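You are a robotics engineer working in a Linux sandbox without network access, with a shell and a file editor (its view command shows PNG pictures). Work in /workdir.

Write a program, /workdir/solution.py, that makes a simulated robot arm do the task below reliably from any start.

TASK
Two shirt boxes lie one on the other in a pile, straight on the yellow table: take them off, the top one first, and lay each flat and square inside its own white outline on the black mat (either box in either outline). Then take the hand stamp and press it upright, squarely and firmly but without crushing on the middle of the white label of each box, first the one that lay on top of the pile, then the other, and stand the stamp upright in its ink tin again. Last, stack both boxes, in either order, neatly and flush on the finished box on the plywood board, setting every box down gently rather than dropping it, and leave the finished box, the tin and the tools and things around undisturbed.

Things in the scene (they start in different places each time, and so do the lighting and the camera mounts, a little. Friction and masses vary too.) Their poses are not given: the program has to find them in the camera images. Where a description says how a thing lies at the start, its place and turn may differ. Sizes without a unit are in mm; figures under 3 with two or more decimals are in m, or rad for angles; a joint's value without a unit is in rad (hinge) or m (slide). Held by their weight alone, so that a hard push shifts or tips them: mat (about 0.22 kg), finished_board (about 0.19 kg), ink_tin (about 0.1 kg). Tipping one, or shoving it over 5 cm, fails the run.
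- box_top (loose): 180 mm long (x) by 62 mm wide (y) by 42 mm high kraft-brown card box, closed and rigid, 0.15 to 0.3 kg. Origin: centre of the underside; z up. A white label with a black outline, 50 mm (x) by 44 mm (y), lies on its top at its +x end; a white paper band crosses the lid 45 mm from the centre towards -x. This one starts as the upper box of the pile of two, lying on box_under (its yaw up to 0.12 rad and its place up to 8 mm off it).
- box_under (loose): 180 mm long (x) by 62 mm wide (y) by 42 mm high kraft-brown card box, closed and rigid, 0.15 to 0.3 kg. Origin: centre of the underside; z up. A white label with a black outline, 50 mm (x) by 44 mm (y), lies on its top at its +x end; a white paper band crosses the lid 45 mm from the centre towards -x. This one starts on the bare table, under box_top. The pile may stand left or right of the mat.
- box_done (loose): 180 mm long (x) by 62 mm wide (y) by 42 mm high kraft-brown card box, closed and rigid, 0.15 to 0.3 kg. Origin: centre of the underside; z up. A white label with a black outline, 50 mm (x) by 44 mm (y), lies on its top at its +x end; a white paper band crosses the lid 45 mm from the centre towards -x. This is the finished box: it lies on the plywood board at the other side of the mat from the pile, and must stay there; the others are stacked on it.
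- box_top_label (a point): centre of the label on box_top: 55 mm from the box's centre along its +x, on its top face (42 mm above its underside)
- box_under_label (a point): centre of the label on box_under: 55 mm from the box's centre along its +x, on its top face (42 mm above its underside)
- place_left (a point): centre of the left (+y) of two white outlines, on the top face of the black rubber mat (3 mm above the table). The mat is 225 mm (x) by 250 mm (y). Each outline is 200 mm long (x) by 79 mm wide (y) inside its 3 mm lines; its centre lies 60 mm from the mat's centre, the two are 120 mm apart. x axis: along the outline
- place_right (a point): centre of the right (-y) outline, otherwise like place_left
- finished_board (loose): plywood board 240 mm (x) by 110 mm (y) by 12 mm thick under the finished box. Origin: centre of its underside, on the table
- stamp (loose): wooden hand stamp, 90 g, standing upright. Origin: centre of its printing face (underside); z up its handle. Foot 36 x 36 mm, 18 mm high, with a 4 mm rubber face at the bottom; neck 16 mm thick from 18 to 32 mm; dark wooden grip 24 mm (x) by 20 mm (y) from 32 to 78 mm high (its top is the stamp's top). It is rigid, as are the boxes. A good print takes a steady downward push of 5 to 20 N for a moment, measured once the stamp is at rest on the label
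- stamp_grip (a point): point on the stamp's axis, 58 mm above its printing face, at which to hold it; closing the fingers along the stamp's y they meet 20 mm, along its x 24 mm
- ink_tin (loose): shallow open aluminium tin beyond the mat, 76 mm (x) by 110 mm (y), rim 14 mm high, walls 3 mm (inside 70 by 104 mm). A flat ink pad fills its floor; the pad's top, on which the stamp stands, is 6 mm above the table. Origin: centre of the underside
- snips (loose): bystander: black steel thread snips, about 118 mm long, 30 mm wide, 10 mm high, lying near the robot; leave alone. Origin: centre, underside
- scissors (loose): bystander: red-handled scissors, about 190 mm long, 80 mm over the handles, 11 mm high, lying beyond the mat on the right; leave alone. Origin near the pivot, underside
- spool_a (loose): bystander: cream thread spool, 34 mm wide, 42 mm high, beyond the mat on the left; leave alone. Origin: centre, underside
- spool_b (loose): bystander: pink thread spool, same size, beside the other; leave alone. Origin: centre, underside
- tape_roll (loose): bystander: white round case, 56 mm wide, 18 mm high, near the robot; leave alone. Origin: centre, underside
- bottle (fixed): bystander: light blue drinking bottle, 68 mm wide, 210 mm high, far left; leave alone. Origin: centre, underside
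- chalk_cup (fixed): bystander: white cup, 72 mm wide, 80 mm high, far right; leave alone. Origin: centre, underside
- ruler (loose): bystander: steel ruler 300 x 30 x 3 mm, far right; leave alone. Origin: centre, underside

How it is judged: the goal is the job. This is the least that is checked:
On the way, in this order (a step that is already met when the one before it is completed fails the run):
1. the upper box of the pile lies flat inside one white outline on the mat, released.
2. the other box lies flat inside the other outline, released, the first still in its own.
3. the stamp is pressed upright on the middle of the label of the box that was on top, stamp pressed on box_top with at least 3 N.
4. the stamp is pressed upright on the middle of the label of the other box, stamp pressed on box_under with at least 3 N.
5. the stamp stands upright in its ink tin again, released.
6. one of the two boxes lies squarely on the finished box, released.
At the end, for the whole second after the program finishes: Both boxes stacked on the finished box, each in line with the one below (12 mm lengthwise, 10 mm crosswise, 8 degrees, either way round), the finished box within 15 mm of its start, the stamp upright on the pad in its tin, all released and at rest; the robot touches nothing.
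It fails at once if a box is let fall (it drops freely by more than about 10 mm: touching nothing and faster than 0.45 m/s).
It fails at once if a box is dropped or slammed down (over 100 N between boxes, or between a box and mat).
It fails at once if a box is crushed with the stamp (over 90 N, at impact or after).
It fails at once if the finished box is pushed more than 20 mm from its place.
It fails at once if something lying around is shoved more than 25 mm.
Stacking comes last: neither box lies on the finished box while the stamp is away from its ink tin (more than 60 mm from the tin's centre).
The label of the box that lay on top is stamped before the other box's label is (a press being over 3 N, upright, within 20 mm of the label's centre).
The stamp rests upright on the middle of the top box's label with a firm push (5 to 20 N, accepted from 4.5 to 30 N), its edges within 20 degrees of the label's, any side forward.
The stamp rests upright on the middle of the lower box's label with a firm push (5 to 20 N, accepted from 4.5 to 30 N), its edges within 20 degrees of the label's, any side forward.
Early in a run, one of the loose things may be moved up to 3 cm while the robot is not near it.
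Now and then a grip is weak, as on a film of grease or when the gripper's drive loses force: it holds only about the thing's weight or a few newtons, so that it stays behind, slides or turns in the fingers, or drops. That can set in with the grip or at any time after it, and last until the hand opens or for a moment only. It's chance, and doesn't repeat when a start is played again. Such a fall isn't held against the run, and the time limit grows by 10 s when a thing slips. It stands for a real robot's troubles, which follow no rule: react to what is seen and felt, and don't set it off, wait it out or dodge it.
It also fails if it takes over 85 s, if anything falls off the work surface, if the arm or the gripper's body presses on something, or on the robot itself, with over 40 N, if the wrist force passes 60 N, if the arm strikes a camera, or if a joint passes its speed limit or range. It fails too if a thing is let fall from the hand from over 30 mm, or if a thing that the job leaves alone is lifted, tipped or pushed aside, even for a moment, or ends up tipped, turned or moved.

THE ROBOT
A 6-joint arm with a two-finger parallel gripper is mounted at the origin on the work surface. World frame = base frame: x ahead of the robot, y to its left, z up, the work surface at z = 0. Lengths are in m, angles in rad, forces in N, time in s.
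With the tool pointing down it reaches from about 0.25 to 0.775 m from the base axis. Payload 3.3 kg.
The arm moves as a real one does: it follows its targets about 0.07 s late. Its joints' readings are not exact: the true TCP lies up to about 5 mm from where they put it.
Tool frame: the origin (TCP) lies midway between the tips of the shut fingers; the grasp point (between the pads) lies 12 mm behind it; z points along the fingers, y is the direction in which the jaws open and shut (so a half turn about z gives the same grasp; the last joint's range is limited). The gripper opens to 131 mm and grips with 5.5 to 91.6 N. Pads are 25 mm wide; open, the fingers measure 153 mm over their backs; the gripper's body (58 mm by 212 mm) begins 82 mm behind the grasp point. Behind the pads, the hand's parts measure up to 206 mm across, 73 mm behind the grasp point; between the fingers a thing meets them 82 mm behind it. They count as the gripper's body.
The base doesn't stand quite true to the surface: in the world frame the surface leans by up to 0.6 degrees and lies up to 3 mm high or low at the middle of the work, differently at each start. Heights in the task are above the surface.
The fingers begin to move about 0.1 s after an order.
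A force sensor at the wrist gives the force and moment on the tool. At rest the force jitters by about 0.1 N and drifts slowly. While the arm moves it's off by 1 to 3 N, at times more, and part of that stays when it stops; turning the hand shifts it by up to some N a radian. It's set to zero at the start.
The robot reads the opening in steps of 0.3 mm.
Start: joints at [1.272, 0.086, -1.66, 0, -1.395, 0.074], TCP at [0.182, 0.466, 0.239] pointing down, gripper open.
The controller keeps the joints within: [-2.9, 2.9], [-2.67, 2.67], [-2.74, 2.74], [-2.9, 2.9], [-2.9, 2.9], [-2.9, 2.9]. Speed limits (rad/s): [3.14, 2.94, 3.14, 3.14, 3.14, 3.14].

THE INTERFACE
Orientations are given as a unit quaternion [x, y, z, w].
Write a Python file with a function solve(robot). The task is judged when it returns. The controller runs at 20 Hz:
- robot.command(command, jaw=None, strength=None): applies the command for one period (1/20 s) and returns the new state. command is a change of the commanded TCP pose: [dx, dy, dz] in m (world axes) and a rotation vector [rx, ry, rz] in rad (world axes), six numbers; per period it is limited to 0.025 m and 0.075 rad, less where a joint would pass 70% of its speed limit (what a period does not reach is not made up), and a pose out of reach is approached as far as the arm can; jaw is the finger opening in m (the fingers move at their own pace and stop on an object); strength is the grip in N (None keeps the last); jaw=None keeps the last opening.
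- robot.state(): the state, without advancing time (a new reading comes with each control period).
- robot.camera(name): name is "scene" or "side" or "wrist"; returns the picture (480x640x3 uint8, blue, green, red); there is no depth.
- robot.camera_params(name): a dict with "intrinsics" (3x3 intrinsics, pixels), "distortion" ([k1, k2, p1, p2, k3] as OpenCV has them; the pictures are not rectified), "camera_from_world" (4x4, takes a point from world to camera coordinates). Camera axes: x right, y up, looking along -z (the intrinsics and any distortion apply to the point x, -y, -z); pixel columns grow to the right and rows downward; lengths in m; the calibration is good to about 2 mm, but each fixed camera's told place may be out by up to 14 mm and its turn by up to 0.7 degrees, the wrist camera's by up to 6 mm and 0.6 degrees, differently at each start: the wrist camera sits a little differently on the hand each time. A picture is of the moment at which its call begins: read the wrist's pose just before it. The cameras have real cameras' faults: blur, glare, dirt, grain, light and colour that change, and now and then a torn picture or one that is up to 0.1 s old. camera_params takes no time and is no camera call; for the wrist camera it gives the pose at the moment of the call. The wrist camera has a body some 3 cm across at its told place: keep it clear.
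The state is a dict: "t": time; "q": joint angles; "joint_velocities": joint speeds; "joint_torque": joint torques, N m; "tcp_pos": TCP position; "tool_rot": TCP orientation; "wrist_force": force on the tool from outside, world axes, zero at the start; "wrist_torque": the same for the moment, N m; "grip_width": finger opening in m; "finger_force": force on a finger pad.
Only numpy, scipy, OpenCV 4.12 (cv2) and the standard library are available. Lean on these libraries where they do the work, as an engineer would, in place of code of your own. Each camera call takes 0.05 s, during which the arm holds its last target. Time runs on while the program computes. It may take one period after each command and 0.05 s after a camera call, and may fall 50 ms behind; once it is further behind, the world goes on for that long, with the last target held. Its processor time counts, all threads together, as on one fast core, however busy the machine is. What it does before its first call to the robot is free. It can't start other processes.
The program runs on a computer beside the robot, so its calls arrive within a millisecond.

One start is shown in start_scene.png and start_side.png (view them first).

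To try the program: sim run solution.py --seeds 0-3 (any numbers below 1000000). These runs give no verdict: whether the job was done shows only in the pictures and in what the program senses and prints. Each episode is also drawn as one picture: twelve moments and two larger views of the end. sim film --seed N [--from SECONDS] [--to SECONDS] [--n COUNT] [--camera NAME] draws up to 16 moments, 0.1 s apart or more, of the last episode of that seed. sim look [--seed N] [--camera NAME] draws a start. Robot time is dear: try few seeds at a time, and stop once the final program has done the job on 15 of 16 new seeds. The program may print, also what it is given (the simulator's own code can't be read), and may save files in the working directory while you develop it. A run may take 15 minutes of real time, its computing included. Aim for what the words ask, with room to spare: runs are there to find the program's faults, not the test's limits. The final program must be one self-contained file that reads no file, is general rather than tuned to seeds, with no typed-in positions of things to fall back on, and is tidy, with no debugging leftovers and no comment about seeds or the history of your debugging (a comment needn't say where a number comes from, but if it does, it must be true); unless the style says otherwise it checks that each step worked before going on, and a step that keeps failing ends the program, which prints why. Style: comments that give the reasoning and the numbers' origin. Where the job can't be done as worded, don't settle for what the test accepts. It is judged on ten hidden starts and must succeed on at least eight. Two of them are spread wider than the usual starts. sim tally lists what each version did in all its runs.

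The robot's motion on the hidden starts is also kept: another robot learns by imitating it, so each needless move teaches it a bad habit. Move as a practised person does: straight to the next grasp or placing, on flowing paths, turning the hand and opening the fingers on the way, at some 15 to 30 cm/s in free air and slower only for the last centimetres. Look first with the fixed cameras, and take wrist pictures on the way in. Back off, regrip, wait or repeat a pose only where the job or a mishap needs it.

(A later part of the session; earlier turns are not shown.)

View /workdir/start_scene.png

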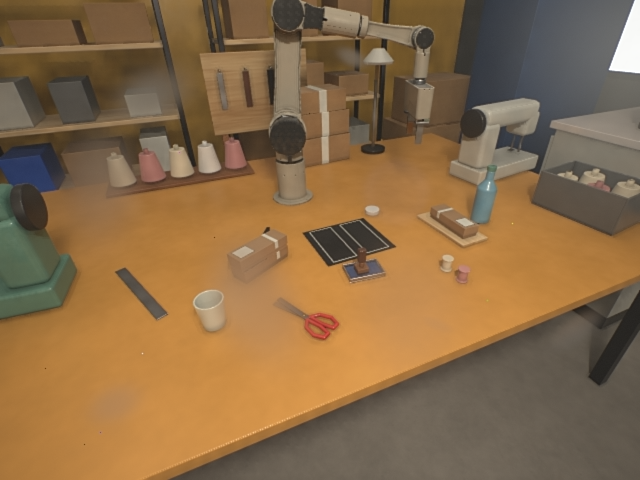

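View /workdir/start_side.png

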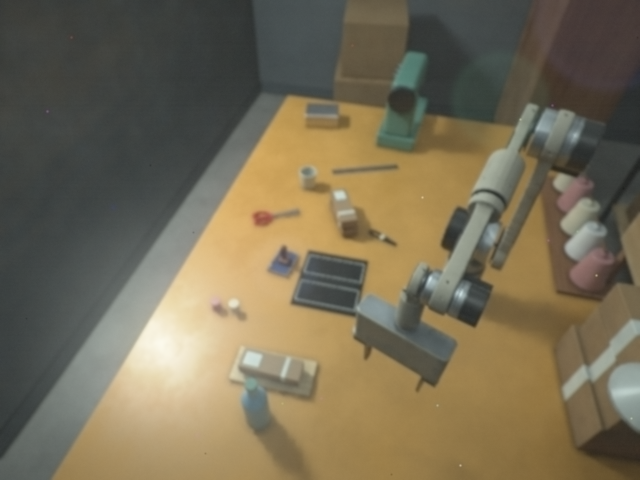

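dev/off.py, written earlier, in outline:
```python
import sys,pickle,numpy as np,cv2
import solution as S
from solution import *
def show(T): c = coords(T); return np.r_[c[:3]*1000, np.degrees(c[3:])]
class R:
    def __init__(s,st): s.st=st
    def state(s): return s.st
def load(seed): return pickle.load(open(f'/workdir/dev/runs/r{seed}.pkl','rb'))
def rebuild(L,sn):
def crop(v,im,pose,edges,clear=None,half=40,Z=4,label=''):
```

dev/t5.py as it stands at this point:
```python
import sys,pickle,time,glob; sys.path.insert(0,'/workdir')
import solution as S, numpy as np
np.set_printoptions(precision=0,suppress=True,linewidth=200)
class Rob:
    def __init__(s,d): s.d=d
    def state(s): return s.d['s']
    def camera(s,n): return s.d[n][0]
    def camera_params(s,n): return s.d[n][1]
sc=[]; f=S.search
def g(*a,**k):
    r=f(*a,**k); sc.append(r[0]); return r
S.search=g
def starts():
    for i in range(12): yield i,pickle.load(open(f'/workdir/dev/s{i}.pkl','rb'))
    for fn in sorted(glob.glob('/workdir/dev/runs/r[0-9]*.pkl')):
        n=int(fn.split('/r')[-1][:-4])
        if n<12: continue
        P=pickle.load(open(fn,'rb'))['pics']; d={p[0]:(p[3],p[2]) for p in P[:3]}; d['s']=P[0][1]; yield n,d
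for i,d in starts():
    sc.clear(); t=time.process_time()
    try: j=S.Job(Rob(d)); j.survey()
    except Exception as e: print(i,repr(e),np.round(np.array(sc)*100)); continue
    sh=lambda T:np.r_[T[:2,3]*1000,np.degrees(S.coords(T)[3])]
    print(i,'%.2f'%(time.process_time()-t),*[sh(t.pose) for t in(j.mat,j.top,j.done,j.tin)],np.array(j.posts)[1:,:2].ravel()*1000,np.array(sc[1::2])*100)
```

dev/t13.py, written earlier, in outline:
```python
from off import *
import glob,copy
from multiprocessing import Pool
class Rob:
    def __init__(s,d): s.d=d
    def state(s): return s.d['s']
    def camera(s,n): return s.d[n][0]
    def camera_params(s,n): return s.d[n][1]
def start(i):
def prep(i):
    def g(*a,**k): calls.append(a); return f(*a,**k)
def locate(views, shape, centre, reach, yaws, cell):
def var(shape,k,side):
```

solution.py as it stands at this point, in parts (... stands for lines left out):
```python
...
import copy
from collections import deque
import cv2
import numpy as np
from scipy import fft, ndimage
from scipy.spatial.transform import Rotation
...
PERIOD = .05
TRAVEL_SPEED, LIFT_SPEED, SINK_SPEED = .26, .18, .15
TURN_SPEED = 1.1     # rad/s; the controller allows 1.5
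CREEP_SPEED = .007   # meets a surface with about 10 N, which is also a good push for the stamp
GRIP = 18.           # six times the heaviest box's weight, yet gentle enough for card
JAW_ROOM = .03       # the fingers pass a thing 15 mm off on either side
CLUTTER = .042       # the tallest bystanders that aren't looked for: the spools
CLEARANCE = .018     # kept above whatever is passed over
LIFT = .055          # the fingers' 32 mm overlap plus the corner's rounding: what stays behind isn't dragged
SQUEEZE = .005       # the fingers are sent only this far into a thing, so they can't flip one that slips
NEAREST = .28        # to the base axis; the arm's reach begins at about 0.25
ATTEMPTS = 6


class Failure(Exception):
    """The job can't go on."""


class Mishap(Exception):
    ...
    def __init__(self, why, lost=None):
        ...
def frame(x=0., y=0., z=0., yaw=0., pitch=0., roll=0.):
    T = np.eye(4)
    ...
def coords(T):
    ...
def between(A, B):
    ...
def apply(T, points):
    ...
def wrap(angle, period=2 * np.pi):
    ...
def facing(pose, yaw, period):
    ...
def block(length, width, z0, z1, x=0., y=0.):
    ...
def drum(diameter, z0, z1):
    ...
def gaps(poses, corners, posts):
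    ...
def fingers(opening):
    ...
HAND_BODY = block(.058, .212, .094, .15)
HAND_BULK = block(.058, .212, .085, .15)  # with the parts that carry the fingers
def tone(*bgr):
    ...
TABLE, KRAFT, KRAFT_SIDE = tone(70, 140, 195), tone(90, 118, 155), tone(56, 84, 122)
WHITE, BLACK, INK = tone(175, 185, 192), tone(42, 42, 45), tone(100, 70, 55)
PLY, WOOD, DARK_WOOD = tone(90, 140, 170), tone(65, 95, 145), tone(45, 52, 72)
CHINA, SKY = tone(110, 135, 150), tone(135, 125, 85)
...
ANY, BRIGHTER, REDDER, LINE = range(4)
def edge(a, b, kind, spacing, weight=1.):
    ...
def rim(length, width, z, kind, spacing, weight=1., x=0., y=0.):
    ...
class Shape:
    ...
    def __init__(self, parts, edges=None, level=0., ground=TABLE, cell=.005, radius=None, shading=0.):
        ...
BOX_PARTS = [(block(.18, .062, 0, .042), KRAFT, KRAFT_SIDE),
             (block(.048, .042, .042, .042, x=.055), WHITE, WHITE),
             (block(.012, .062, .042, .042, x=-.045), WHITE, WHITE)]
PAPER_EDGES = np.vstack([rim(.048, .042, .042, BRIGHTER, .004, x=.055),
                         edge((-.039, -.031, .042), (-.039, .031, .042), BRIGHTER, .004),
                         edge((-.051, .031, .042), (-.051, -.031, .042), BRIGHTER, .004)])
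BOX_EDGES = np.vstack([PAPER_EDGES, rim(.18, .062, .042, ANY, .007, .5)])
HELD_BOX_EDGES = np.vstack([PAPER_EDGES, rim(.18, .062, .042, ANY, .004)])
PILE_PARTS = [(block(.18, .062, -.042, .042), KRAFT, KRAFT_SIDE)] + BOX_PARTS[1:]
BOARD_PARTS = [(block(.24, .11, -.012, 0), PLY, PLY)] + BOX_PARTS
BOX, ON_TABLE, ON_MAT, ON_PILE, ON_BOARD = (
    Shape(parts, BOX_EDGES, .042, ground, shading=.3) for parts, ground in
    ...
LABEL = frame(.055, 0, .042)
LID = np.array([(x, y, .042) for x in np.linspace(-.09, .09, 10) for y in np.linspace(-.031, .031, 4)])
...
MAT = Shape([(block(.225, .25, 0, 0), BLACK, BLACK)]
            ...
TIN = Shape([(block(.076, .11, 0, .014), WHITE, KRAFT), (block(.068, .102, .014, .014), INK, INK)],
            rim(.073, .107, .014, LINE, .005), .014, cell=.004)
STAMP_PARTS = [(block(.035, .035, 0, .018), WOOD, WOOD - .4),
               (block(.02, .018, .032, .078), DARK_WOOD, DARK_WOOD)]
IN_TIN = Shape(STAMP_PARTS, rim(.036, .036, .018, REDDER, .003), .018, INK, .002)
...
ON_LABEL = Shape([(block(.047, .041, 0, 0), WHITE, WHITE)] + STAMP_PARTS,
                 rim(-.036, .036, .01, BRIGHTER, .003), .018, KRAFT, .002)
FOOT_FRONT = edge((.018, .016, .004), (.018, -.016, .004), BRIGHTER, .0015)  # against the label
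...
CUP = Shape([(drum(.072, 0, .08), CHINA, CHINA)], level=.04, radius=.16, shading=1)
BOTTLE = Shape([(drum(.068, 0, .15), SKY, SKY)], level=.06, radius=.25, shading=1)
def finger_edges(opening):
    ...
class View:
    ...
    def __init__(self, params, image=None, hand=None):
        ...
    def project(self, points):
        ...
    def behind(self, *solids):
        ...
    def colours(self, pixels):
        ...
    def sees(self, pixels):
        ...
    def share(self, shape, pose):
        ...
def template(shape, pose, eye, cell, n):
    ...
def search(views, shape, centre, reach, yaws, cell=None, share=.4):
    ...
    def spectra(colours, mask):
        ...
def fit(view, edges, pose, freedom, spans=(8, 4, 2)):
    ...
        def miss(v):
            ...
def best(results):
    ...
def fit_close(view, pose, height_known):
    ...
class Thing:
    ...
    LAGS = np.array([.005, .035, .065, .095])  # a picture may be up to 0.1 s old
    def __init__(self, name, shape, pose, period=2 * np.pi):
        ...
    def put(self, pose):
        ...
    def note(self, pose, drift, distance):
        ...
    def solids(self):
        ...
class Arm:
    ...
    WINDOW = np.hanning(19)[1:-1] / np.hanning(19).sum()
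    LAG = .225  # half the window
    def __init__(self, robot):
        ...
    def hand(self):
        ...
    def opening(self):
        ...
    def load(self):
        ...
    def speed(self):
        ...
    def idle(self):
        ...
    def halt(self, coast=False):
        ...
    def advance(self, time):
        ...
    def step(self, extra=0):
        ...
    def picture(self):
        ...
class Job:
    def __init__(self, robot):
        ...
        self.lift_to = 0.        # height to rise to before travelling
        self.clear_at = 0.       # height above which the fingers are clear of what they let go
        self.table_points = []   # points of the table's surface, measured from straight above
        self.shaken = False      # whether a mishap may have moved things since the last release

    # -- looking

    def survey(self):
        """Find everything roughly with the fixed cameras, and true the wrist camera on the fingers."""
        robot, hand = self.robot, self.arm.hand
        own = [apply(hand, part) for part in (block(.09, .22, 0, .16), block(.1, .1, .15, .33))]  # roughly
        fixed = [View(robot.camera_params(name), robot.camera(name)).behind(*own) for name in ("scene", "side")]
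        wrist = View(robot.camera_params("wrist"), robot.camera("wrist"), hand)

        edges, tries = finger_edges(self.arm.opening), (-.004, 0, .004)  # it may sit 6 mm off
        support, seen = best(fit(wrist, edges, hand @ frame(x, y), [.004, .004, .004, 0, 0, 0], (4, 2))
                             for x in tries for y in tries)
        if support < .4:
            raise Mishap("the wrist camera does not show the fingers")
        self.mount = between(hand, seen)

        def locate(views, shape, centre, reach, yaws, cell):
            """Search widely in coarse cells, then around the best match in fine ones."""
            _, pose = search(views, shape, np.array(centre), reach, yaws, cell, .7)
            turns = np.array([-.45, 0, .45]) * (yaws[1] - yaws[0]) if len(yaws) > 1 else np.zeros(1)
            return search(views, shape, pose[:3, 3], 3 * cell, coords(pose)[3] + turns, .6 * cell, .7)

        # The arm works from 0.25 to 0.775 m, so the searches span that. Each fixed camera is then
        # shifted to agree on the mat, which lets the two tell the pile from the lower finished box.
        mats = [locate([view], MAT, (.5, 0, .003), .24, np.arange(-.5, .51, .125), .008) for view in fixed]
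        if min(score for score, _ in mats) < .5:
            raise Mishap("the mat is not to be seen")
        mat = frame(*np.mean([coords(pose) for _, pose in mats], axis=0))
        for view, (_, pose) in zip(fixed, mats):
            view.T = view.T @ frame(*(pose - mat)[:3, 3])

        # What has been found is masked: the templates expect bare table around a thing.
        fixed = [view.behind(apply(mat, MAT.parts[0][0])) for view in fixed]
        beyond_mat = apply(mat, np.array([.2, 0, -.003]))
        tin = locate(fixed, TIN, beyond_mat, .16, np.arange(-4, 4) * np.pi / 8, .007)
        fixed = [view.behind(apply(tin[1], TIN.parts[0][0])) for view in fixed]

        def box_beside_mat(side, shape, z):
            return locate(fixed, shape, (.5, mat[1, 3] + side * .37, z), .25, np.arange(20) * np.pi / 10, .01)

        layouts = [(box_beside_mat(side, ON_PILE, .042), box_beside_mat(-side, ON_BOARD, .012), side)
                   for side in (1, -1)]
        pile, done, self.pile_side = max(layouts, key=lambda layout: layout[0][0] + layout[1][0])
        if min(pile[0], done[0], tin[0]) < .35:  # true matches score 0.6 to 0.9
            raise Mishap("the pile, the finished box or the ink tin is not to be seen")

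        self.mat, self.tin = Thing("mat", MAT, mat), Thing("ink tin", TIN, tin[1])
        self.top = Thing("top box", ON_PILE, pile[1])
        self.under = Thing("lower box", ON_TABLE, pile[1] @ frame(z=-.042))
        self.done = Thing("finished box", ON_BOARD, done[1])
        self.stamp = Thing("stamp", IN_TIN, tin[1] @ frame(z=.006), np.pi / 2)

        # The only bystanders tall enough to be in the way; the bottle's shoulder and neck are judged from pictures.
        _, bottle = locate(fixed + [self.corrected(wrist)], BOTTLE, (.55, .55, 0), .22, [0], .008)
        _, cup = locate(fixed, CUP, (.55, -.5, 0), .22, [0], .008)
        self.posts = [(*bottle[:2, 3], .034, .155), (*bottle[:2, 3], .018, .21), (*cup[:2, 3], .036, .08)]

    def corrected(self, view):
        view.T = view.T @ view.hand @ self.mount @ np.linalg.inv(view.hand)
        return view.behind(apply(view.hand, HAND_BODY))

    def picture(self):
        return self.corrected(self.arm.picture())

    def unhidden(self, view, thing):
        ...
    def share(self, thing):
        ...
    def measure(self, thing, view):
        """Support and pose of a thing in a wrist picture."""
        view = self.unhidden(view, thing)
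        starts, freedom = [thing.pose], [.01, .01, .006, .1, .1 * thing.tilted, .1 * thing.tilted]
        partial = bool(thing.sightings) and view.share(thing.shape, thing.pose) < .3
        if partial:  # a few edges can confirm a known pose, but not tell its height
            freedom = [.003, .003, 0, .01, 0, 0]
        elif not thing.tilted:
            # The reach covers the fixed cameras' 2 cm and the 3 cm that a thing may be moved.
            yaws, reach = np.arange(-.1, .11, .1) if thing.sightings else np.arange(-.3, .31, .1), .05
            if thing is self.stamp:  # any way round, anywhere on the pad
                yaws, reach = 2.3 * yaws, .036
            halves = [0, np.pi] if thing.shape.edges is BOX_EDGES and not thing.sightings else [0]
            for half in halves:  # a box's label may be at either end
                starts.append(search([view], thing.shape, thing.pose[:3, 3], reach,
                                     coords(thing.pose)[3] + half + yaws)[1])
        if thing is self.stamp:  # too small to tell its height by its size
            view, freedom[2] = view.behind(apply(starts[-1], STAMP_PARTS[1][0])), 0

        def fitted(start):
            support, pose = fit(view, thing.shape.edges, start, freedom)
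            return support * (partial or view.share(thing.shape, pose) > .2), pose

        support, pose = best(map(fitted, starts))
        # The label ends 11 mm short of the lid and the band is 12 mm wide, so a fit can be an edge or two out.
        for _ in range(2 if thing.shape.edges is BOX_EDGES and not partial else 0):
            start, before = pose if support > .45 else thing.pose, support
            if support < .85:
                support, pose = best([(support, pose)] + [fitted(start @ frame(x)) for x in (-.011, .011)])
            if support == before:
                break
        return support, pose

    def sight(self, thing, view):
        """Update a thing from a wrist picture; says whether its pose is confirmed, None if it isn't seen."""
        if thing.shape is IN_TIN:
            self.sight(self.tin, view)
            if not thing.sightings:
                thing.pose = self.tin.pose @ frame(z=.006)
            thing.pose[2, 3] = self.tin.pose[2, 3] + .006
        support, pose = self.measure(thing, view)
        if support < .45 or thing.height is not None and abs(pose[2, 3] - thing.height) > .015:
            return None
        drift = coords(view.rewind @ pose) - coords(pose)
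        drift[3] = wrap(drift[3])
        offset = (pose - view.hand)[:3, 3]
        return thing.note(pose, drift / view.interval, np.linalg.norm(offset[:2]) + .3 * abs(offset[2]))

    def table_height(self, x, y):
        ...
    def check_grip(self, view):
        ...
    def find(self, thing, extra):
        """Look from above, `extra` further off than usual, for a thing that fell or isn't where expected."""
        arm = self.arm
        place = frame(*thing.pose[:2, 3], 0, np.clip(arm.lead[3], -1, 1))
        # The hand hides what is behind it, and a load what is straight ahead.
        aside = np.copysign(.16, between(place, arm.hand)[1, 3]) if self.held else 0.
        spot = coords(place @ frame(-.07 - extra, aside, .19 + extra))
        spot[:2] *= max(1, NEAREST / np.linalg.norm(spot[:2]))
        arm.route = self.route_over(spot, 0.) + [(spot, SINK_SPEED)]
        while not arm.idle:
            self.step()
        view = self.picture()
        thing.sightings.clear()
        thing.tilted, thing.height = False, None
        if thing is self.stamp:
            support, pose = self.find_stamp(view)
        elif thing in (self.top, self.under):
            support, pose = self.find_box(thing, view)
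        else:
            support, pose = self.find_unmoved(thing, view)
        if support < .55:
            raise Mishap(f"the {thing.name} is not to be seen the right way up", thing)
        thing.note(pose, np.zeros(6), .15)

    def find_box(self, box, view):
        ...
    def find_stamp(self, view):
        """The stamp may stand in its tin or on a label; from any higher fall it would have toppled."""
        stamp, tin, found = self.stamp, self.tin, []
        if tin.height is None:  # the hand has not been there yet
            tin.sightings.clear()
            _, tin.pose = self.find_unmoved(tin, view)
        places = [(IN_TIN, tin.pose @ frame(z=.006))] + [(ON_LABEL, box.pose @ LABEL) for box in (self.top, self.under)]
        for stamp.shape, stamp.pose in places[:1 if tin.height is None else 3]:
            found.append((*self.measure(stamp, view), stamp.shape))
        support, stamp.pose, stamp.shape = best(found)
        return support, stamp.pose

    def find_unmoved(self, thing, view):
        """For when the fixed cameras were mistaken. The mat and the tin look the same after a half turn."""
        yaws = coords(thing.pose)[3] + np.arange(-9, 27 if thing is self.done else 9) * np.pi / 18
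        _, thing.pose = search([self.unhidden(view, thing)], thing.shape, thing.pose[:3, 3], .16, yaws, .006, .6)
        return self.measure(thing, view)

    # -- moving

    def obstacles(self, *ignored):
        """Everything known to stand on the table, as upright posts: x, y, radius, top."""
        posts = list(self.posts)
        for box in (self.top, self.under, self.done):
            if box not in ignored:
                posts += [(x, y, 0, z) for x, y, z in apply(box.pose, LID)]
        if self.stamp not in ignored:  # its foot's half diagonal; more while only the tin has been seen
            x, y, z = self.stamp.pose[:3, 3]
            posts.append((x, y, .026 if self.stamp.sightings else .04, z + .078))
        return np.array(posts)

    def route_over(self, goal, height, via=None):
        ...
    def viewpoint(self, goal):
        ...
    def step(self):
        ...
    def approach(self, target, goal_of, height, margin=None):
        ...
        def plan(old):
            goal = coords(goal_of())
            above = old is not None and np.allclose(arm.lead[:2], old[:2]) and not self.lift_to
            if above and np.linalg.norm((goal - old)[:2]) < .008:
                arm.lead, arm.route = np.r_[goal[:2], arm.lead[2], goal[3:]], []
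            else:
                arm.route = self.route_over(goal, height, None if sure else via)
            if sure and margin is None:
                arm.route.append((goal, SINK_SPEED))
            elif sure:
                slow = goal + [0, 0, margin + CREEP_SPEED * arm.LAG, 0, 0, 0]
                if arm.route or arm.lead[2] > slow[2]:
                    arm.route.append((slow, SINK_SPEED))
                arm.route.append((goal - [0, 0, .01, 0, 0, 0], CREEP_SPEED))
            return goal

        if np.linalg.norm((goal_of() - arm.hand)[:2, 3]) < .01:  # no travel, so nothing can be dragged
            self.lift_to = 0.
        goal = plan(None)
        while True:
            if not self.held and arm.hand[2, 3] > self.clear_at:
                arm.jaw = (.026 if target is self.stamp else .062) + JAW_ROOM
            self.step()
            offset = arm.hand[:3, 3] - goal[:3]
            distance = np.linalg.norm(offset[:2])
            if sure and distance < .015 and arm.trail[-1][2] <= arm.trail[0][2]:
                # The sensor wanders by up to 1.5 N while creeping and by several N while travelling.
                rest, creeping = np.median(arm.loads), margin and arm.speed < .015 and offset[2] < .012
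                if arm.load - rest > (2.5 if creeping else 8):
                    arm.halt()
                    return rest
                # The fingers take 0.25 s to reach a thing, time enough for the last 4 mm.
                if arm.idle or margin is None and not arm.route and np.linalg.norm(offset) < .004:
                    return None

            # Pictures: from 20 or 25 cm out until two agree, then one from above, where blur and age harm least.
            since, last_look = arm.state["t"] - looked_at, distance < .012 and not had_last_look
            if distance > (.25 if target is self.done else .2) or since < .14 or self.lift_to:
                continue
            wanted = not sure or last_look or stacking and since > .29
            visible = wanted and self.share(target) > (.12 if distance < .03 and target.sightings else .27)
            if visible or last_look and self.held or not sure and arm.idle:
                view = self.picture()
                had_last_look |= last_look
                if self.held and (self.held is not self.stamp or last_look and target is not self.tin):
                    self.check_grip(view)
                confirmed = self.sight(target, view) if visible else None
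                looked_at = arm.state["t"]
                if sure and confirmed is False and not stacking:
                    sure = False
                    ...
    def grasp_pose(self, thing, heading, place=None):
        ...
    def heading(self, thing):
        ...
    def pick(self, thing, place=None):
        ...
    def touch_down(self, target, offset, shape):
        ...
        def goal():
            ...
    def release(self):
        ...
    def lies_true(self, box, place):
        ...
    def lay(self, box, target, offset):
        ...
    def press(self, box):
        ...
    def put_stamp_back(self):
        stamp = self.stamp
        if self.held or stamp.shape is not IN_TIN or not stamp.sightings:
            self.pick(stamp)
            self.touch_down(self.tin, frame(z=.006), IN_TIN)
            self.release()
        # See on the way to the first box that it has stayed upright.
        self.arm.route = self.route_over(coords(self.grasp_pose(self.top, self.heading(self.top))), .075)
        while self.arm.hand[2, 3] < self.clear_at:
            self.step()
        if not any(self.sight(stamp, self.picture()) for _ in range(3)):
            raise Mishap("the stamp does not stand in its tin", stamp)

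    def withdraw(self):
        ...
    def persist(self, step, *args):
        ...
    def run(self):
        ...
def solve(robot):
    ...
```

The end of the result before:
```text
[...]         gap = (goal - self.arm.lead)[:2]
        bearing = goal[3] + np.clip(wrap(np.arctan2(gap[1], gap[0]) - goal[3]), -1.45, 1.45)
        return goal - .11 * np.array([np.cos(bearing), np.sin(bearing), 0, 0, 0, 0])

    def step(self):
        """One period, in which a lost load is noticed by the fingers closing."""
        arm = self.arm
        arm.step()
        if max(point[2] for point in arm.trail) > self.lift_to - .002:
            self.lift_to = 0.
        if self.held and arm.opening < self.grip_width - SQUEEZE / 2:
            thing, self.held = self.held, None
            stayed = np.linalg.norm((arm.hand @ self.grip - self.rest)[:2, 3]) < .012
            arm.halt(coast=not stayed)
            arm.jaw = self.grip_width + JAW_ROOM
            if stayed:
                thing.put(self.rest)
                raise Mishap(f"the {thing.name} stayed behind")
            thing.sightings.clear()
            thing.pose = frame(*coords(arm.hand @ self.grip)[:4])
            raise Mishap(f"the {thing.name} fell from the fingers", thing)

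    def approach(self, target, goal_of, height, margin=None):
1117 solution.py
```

```bash
cd /workdir/dev; python3 - <<'E'
from off import *
import glob
out=[]
def starts():
    for i in range(12): yield pickle.load(open(f's{i}.pkl','rb'))
    for i in list(range(12,31))+['odd31',32,33]:
        P=load(i)['pics']; d={p[0]:(p[3],p[2]) for p in P[:3]}; d['s']=P[0][1]; yield d
for d in starts():
    a=Job(R(d['s'])).arm; v=View(d['wrist'][1],d['wrist'][0],a.hand); T=(-.004,0,.004)
    out.append(best(fit(v,finger_edges(a.opening),a.hand@frame(x,y),[.004,.004,.004,0,0,0],(4,2)) for x in T for y in T)[0])
print(np.sort(out)*100, d['wrist'][1]['distortion'])
E
python3 t5.py | tail -14; cd ..; sed -n '108,200p' solution.py
```

```text
[ 58.3  62.5  62.5  66.   70.8  74.   75.   79.2  79.2  79.2  82.   82.   82.   86.   86.   87.5  87.5  91.7  91.7  91.7  91.7  94.   95.8  95.8  95.8  95.8  95.8  95.8  95.8  95.8  95.8  98.   98.
 100. ] [0. 0. 0. 0. 0.]
20 0.72 [448. -16.   0.] [474. 248. -28.] [ 420. -362.  -10.] [641.  -5.   0.] [ 481.  566.  652. -503.] [79. 81. 65. 77. 77. 64. 45. 79. 43.]
21 0.76 [510. -44.  -3.] [ 570.  246. -118.] [ 480. -374.   -8.] [693. -55.   0.] [ 497.  555.  646. -490.] [63. 81. 68. 72. 68. 31. 42. 73. 69.]
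22 1.12 [444.  16.   2.] [ 440.  280. -134.] [ 560. -358.   10.] [630. -41.   0.] [ 456.  574.  675. -484.] [80. 82. 68. 81. 67. 33. 47. 75. 73.]
23 0.83 [460.  68.  -4.] [ 530. -308.  100.] [404. 388.  -8.] [639.  70.  10.] [ 478.  585.  652. -492.] [85. 85. 70. 44. 50. 81. 75. 80. 65.]
24 0.74 [ 516. -122.    0.] [ 586. -376.  126.] [610. 368.   0.] [702. -80. -10.] [ 494.  582.  657. -524.] [79. 80. 66. 43. 53. 80. 78. 76. 70.]
25 0.80 [ 472. -100.   -2.] [ 394. -446.   44.] [400. 360.   0.] [665. -52.   0.] [ 444.  520.  649. -444.] [82. 82. 68. 41. 42. 77. 66. 77. 60.]
26 0.77 [ 438. -102.    3.] [ 590.  202. -118.] [ 564. -416.  -18.] [626. -56.  10.] [ 444.  571.  617. -417.] [78. 76. 66. 79. 71. 52. 46. 75. 32.]
27 1.11 [521.  22.  -2.] [ 500. -322. -172.] [420. 396.   0.] [700. -43.  10.] [ 467.  649.  681. -452.] [81. 82. 67. 45. 58. 82. 75. 73. 74.]
28 0.81 [476. 120.  -4.] [ 460. -220.   82.] [424. 424.  36.] [650.  57.   0.] [ 462.  630.  689. -444.] [84. 84. 62. 43. 46. 72. 59. 78. 66.]
29 1.07 [441.  66.  -3.] [ 360. -400.    8.] [380. 432.  -8.] [633.  66.   0.] [ 494.  595.  617. -452.] [77. 82. 75. 38. 45. 76. 65. 75. 74.]
30 1.22 [494.  20.  -3.] [ 506. -230.  -90.] [580. 316.  -8.] [680.  51.  10.] [ 507.  638.  668. -500.] [79. 82. 63. 43. 50. 80. 66. 76. 44.]
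31 1.15 [456.   4.   0.] [ 496. -326.   98.] [646. 258. -26.] [635.  46.   0.] [ 518.  593.  622. -511.] [75. 75. 69. 47. 47. 72. 65. 80. 42.]
32 1.01 [420.  20.  -3.] [590. 304.  90.] [ 480. -306.    8.] [620. -61.  10.] [ 475.  601.  689. -436.] [82. 80. 65. 87. 76. 44. 53. 76. 76.]
33 1.33 [408.  -4.  -3.] [ 550. -344.  -54.] [470. 220.   0.] [594.  62.  10.] [ 491.  569.  678. -462.] [84. 81. 66. 49. 49. 81. 75. 78. 66.]
HAND_BULK = block(.058, .212, .085, .15)  # with the parts that carry the fingers


# ---------------------------------------------------------------- what things look like

def tone(*bgr):
    """Colours are compared as logarithms, in which exposure and tint are mere offsets."""
    return np.log(np.array(bgr, np.float32) + 12)


# Rough colours, judged from camera pictures; only their differences matter.
TABLE, KRAFT, KRAFT_SIDE = tone(70, 140, 195), tone(90, 118, 155), tone(56, 84, 122)
WHITE, BLACK, INK = tone(175, 185, 192), tone(42, 42, 45), tone(100, 70, 55)
PLY, WOOD, DARK_WOOD = tone(90, 140, 170), tone(65, 95, 145), tone(45, 52, 72)
CHINA, SKY = tone(110, 135, 150), tone(135, 125, 85)

# Kinds of edge: any change of colour, brighter or redder on its left (seen from above), a white line.
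ANY, BRIGHTER, REDDER, LINE = range(4)


def edge(a, b, kind, spacing, weight=1.):
    """Sample points along an edge, as rows of place (3), direction (3), kind and weight."""
    a, b = np.array(a, float), np.array(b, float)
    length = np.linalg.norm(b - a)
    return np.array([[*p, *(b - a) / length, kind, weight]
                     for p in np.linspace(a, b, round(length / spacing) + 2)[1:-1]])


def rim(length, width, z, kind, spacing, weight=1., x=0., y=0.):
    """The edges of a level rectangle, with its inside on their left."""
    c = block(length, width, z, z, x, y)[:4]
    return np.vstack([edge(c[i - 1], c[i], kind, spacing, weight) for i in range(4)])


class Shape:
    """Parts (corners, top colour, side colour; lowest first) to search for, and edges to fit.

    Pictures are compared on the plane at `level`, in cells of size `cell`, out to `radius`.
    `ground` is the colour around the thing, None if that isn't known. `shading` is the share of the
    brightness that is ignored in favour of hue, because it depends on where the light comes from.
    """

    def __init__(self, parts, edges=None, level=0., ground=TABLE, cell=.005, radius=None, shading=0.):
        self.parts, self.edges, self.level, self.ground = parts, edges, level, ground
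        self.cell, self.shading = cell, shading
        self.radius = radius or np.linalg.norm(parts[0][0][0, :2]) + .03


# The label's white (48 x 42 mm inside its black line) and the band's width (12 mm) are measured
# in wrist pictures. From aside a box's outline is easily confused with its foot, so it counts half.
BOX_PARTS = [(block(.18, .062, 0, .042), KRAFT, KRAFT_SIDE),
             (block(.048, .042, .042, .042, x=.055), WHITE, WHITE),
             (block(.012, .062, .042, .042, x=-.045), WHITE, WHITE)]
PAPER_EDGES = np.vstack([rim(.048, .042, .042, BRIGHTER, .004, x=.055),
                         edge((-.039, -.031, .042), (-.039, .031, .042), BRIGHTER, .004),
                         edge((-.051, .031, .042), (-.051, -.031, .042), BRIGHTER, .004)])
BOX_EDGES = np.vstack([PAPER_EDGES, rim(.18, .062, .042, ANY, .007, .5)])
HELD_BOX_EDGES = np.vstack([PAPER_EDGES, rim(.18, .062, .042, ANY, .004)])
PILE_PARTS = [(block(.18, .062, -.042, .042), KRAFT, KRAFT_SIDE)] + BOX_PARTS[1:]
BOARD_PARTS = [(block(.24, .11, -.012, 0), PLY, PLY)] + BOX_PARTS
BOX, ON_TABLE, ON_MAT, ON_PILE, ON_BOARD = (
    Shape(parts, BOX_EDGES, .042, ground, shading=.3) for parts, ground in
    ((BOX_PARTS, None), (BOX_PARTS, TABLE), (BOX_PARTS, BLACK), (PILE_PARTS, TABLE), (BOARD_PARTS, TABLE)))
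LABEL = frame(.055, 0, .042)
LID = np.array([(x, y, .042) for x in np.linspace(-.09, .09, 10) for y in np.linspace(-.031, .031, 4)])

# Drawing swells a polygon by about half a cell, so small parts are listed 1 to 4 mm undersize.
MAT = Shape([(block(.225, .25, 0, 0), BLACK, BLACK)]
            + [(block(length, width, 0, 0, y=y), colour, colour) for y in (-.06, .06)
               for length, width, colour in ((.204, .083, WHITE), (.198, .077, BLACK))],
            np.vstack([rim(.203, .082, 0, LINE, .008, y=y) for y in (-.06, .06)]))
TIN = Shape([(block(.076, .11, 0, .014), WHITE, KRAFT), (block(.068, .102, .014, .014), INK, INK)],
            rim(.073, .107, .014, LINE, .005), .014, cell=.004)
STAMP_PARTS = [(block(.035, .035, 0, .018), WOOD, WOOD - .4),
               (block(.02, .018, .032, .078), DARK_WOOD, DARK_WOOD)]
IN_TIN = Shape(STAMP_PARTS, rim(.036, .036, .018, REDDER, .003), .018, INK, .002)
# Against a label, foot top and foot wall are both dark: the outline is taken halfway up, and clockwise.
ON_LABEL = Shape([(block(.047, .041, 0, 0), WHITE, WHITE)] + STAMP_PARTS,
                 rim(-.036, .036, .01, BRIGHTER, .003), .018, KRAFT, .002)
FOOT_FRONT = edge((.018, .016, .004), (.018, -.016, .004), BRIGHTER, .0015)  # against the label

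# Round things are shaded too unevenly to be matched by brightness.
CUP = Shape([(drum(.072, 0, .08), CHINA, CHINA)], level=.04, radius=.16, shading=1)
BOTTLE = Shape([(drum(.068, 0, .15), SKY, SKY)], level=.06, radius=.25, shading=1)


def finger_edges(opening):
    """The open fingers' outline for the wrist camera (fitted to pictures): tip, pad's rear, back."""
    edges = []
    for side in (1, -1):
        y = side * opening / 2
        edges += [edge((-.0125, y, .002), (.0125, y, .002), ANY, .002),
                  edge((-.0125, y, .002), (-.0125, y, .022), ANY, .002),
```

```bash
cd /workdir && python3 - <<'E'
s=open('solution.py').read()
def rep(a,b,n=1):
    global s
    assert s.count(a)==n,(s.count(a),a)
    s=s.replace(a,b)
i=s.index("    def survey(self):"); j=s.index("    def corrected")
s=s[:i]+'''    def survey(self):
        """Find everything roughly with the fixed cameras, and true the wrist camera on the fingers."""
        robot, hand = self.robot, self.arm.hand
        own = [apply(hand, part) for part in HAND_AND_WRIST]
        fixed = [View(robot.camera_params(name), robot.camera(name)).behind(*own) for name in ("scene", "side")]
        wrist = View(robot.camera_params("wrist"), robot.camera("wrist"), hand)

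        edges, tries = finger_edges(self.arm.opening), (-.004, 0, .004)  # it may sit 6 mm off
        support, seen = best(fit(wrist, edges, hand @ frame(x, y), [.004, .004, .004, 0, 0, 0], (4, 2))
                             for x in tries for y in tries)
        if support > SEEN:
            self.mount = between(hand, seen)

        def locate(views, shape, centre, reach, yaws, cell):
            """Search widely in coarse cells, then around the best match in fine ones."""
            _, pose = search(views, shape, np.array(centre), reach, yaws, cell, .7)
            turns = np.array([-.45, 0, .45]) * (yaws[1] - yaws[0]) if len(yaws) > 1 else np.zeros(1)
            return search(views, shape, pose[:3, 3], 3 * cell, coords(pose)[3] + turns, .6 * cell, .7)

        # The arm works from 0.25 to 0.775 m, so the searches span that. Each fixed camera is then
        # shifted to agree on the mat, which lets the two tell the pile from the lower finished box.
        # They are told to within about 2 cm, so one that is 6 cm off hasn't seen it and is left out.
        mats = [(*locate([view], MAT, (.5, 0, .003), .24, np.arange(-.5, .51, .125), .008), view) for view in fixed]
        mat_score, mat, _ = best(mats)
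        mats = [(pose, view) for _, pose, view in mats if np.linalg.norm((pose - mat)[:3, 3]) < .06]
        mat = frame(*np.mean([coords(pose) for pose, _ in mats], axis=0))
        for pose, view in mats:
            view.T = view.T @ frame(*(pose - mat)[:3, 3])

        # What has been found is masked: the templates expect bare table around a thing.
        fixed = [view.behind(apply(mat, MAT.parts[0][0])) for _, view in mats]
        beyond_mat = apply(mat, np.array([.2, 0, -.003]))
        tin_score, tin = locate(fixed, TIN, beyond_mat, .16, np.arange(-4, 4) * np.pi / 8, .007)
        fixed = [view.behind(apply(tin, TIN.parts[0][0])) for view in fixed]

        def box_beside_mat(side, shape, z):
            return locate(fixed, shape, (.5, mat[1, 3] + side * .37, z), .25, np.arange(20) * np.pi / 10, .01)

        layouts = [(*box_beside_mat(side, ON_PILE, .042), *box_beside_mat(-side, ON_BOARD, .012), side)
                   for side in (1, -1)]
        pile_score, pile, done_score, done, self.pile_side = max(layouts, key=lambda found: found[0] + found[2])
        if min(mat_score, tin_score, pile_score, done_score) < .35:  # true matches score about 0.6 to 0.9
            raise Mishap("the mat, the ink tin, the pile or the finished box is not to be seen")

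        self.mat, self.tin = Thing("mat", MAT, mat), Thing("ink tin", TIN, tin)
        self.top = Thing("top box", ON_PILE, pile)
        self.under = Thing("lower box", ON_TABLE, pile @ frame(z=-.042))
        self.done = Thing("finished box", ON_BOARD, done)
        self.stamp = Thing("stamp", IN_TIN, tin @ ON_PAD, np.pi / 2)

        # The only bystanders tall enough to be in the way. The bottle's shoulder is judged from pictures.
        fixed = [view.behind(*self.top.solids(), *self.done.solids()) for view in fixed]
        _, bottle = locate(fixed + [self.corrected(wrist)], BOTTLE, (.55, .55, 0), .22, [0], .008)
        _, cup = locate(fixed, CUP, (.55, -.5, 0), .22, [0], .008)
        self.posts = [(*bottle[:2, 3], .034, .155), (*bottle[:2, 3], .018, .21), (*cup[:2, 3], .036, .08)]

'''+s[j:]
rep("# with the parts that carry the fingers\n","# with the parts that carry the fingers\nHAND_AND_WRIST = block(.09, .22, 0, .16), block(.1, .1, .15, .33)  # a rough guess, for masking pictures\n")
rep("LABEL = frame(.055, 0, .042)\n","LABEL, ON_PAD = frame(.055, 0, .042), frame(z=.006)  # the stamp's places on a box and in the tin\n")
rep("self.tin.pose @ frame(z=.006)","self.tin.pose @ ON_PAD")
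rep("(IN_TIN, tin.pose @ frame(z=.006))","(IN_TIN, tin.pose @ ON_PAD)")
rep("self.touch_down(self.tin, frame(z=.006), IN_TIN)","self.touch_down(self.tin, ON_PAD, IN_TIN)")
rep("ATTEMPTS = 6","SEEN = .45           # edge support that counts as a sighting; in wrist pictures true fits average 0.8\nATTEMPTS = 6         # at one step; each costs up to 5 s, and the job itself leaves about 45 s spare")
rep("pose if support > .45 else","pose if support > SEEN else")
rep("if support < .45 or thing.height","if support < SEEN or thing.height")
rep("        if support < .55:\n","        if support < SEEN + .1:  # a wide search has more chances to be fooled\n")
rep("def obstacles(self, *ignored):","def obstacles(self, ignored):")
rep("if box not in ignored:","if box is not ignored:")
rep("if self.stamp not in ignored:","if self.stamp is not ignored:")
rep('''                if sure and confirmed is False and not stacking:
''','''                # Open fingers must not sink on a thing that isn't seen; a load may hide its place.
                if sure and not stacking and (confirmed is False or not confirmed and not self.held):
''')
open('solution.py','w').write(s)
E
cd dev; python3 t5.py | awk -F'] \\[' '{print $1, $5, $6}'; cat > t19.py <<'E'
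from off import *
import t13
ims=[]
for i in range(34):
    if i<12: d=pickle.load(open(f's{i}.pkl','rb'))
    else:
        P=load(i)['pics']; d={p[0]:(p[3],p[2]) for p in P[:3]}; d['s']=P[0][1]
    j=Job(t13.Rob(d)); j.survey(); x,y,r,h=j.posts[2]
    v=View(d['scene'][1]); e=np.c_[drum(.072,0,.08),np.zeros((24,5))]
    ims.append(crop(v,d['scene'][0],frame(x,y),e,half=70,Z=2,label=str(i)))
sheet(ims,7)
E
python3 t19.py
```

View /workdir/dev/a.png

```text
0 0.97 [436.  48.  -4.  459.  561.  643. -417. 69. 78. 69. 61. 49. 74. 74. 71. 73.]
1 1.02 [486.  36.   4.  430.  590.  670. -484. 85. 80. 66. 51. 50. 85. 77. 78. 68.]
2 1.00 [ 510. -112.   -3.  515.  545.  686. -473. 83. 78. 65. 45. 55. 76. 74. 70. 75.]
3 0.95 [428.  -8.   0.  462.  561.  689. -479. 78. 78. 65. 33. 45. 68. 71. 70. 66.]
4 0.83 [469.   8.  -3.  419.  636.  617. -476. 75. 80. 69. 54. 46. 78. 74. 77. 55.]
5 0.83 [522.   8.  -3.  435.  550.  662. -508. 76. 79. 63. 80. 71. 46. 42. 78. 74.]
6 0.86 [435. 104.  -3.  470.  590.  630. -468. 80. 81. 71. 68. 65. 52. 48. 82. 54.]
7 0.86 [414. -46.  -3.  412.  628.  697. -444. 79. 81. 69. 44. 47. 70. 78. 76. 78.]
8 1.30 [504. -98.   3.  502.  598.  622. -484. 76. 83. 64. 82. 60. 67. 50. 78. 39.]
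9 1.18 [509.  24.   3.  451.  569.  681. -447. 84. 82. 64. 82. 71. 44. 49. 74. 73.]
10 0.83 [462.  -4.  -3.  512.  572.  633. -436. 84. 81. 62. 53. 53. 84. 70. 73. 66.]
11 0.75 [520.  86.  -4.  406.  531.  686. -519. 82. 78. 62. 84. 66. 64. 52. 75. 42.]
12 0.82 [449. 107.  -3.  489.  614.  656. -423. 74. 77. 64. 42. 44. 76. 61. 81. 48.]
13 1.24 [434.  84.  -3.  475.  606.  630. -457. 80. 80. 69. 53. 52. 85. 79. 79. 76.]
14 1.27 [426. 112.   3.  494.  630.  697. -423. 79. 84. 63. 70. 77. 50. 49. 78. 70.]
15 1.40 [438.  -4.  -4.  435.  596.  646. -415. 81. 80. 64. 77. 73. 56. 50. 77. 59.]
16 1.29 [520.  58.  -2.  494.  582.  668. -455. 80. 79. 65. 40. 48. 84. 62. 80. 44.]
17 1.34 [448. -92.   0.  440.  596.  649. -436. 78. 80. 72. 84. 73. 48. 59. 78. 74.]
18 1.40 [534.  18.  -4.  449.  550.  662. -500. 70. 77. 75. 77. 63. 48. 43. 76. 61.]
19 0.75 [472. 112.  -4.  475.  539.  715. -423. 84. 79. 67. 76. 67. 53. 50. 80. 53.]
20 0.83 [448. -16.   0.  481.  566.  652. -503. 79. 81. 65. 77. 77. 64. 45. 79. 43.]
21 0.90 [510. -44.  -3.  497.  555.  646. -492. 63. 81. 68. 72. 68. 31. 42. 73. 68.]
22 0.85 [444.  16.   2.  456.  574.  675. -484. 80. 82. 68. 81. 67. 33. 47. 75. 73.]
23 1.15 [460.  68.  -4.  478.  585.  652. -492. 85. 85. 70. 44. 50. 81. 75. 80. 65.]
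24 1.29 [ 516. -122.    0.  494.  582.  657. -527. 79. 80. 66. 43. 53. 80. 78. 76. 70.]
25 0.94 [ 472. -100.   -2.  444.  520.  649. -444. 82. 82. 68. 41. 42. 77. 66. 79. 60.]
26 0.95 [ 438. -102.    3.  444.  571.  600. -553. 78. 76. 66. 79. 71. 52. 46. 75. 30.]
27 0.70 [521.  22.  -2.  467.  649.  681. -452. 81. 82. 67. 45. 58. 82. 75. 73. 74.]
28 0.69 [476. 120.  -4.  462.  630.  689. -444. 84. 84. 62. 43. 46. 72. 59. 78. 66.]
29 0.72 [441.  66.  -3.  494.  595.  617. -452. 77. 82. 75. 38. 45. 76. 65. 75. 74.]
30 0.77 [494.  20.  -3.  507.  638.  668. -500. 79. 82. 63. 43. 50. 80. 66. 76. 44.]
31 0.81 [456.   4.   0.  518.  593.  622. -511. 75. 75. 69. 47. 47. 72. 65. 80. 42.]
32 0.84 [420.  20.  -3.  475.  601.  689. -436. 82. 80. 65. 87. 76. 44. 53. 76. 76.]
33 1.32 [408.  -4.  -3.  491.  569.  678. -460. 84. 81. 66. 49. 49. 81. 75. 78. 68.]
```

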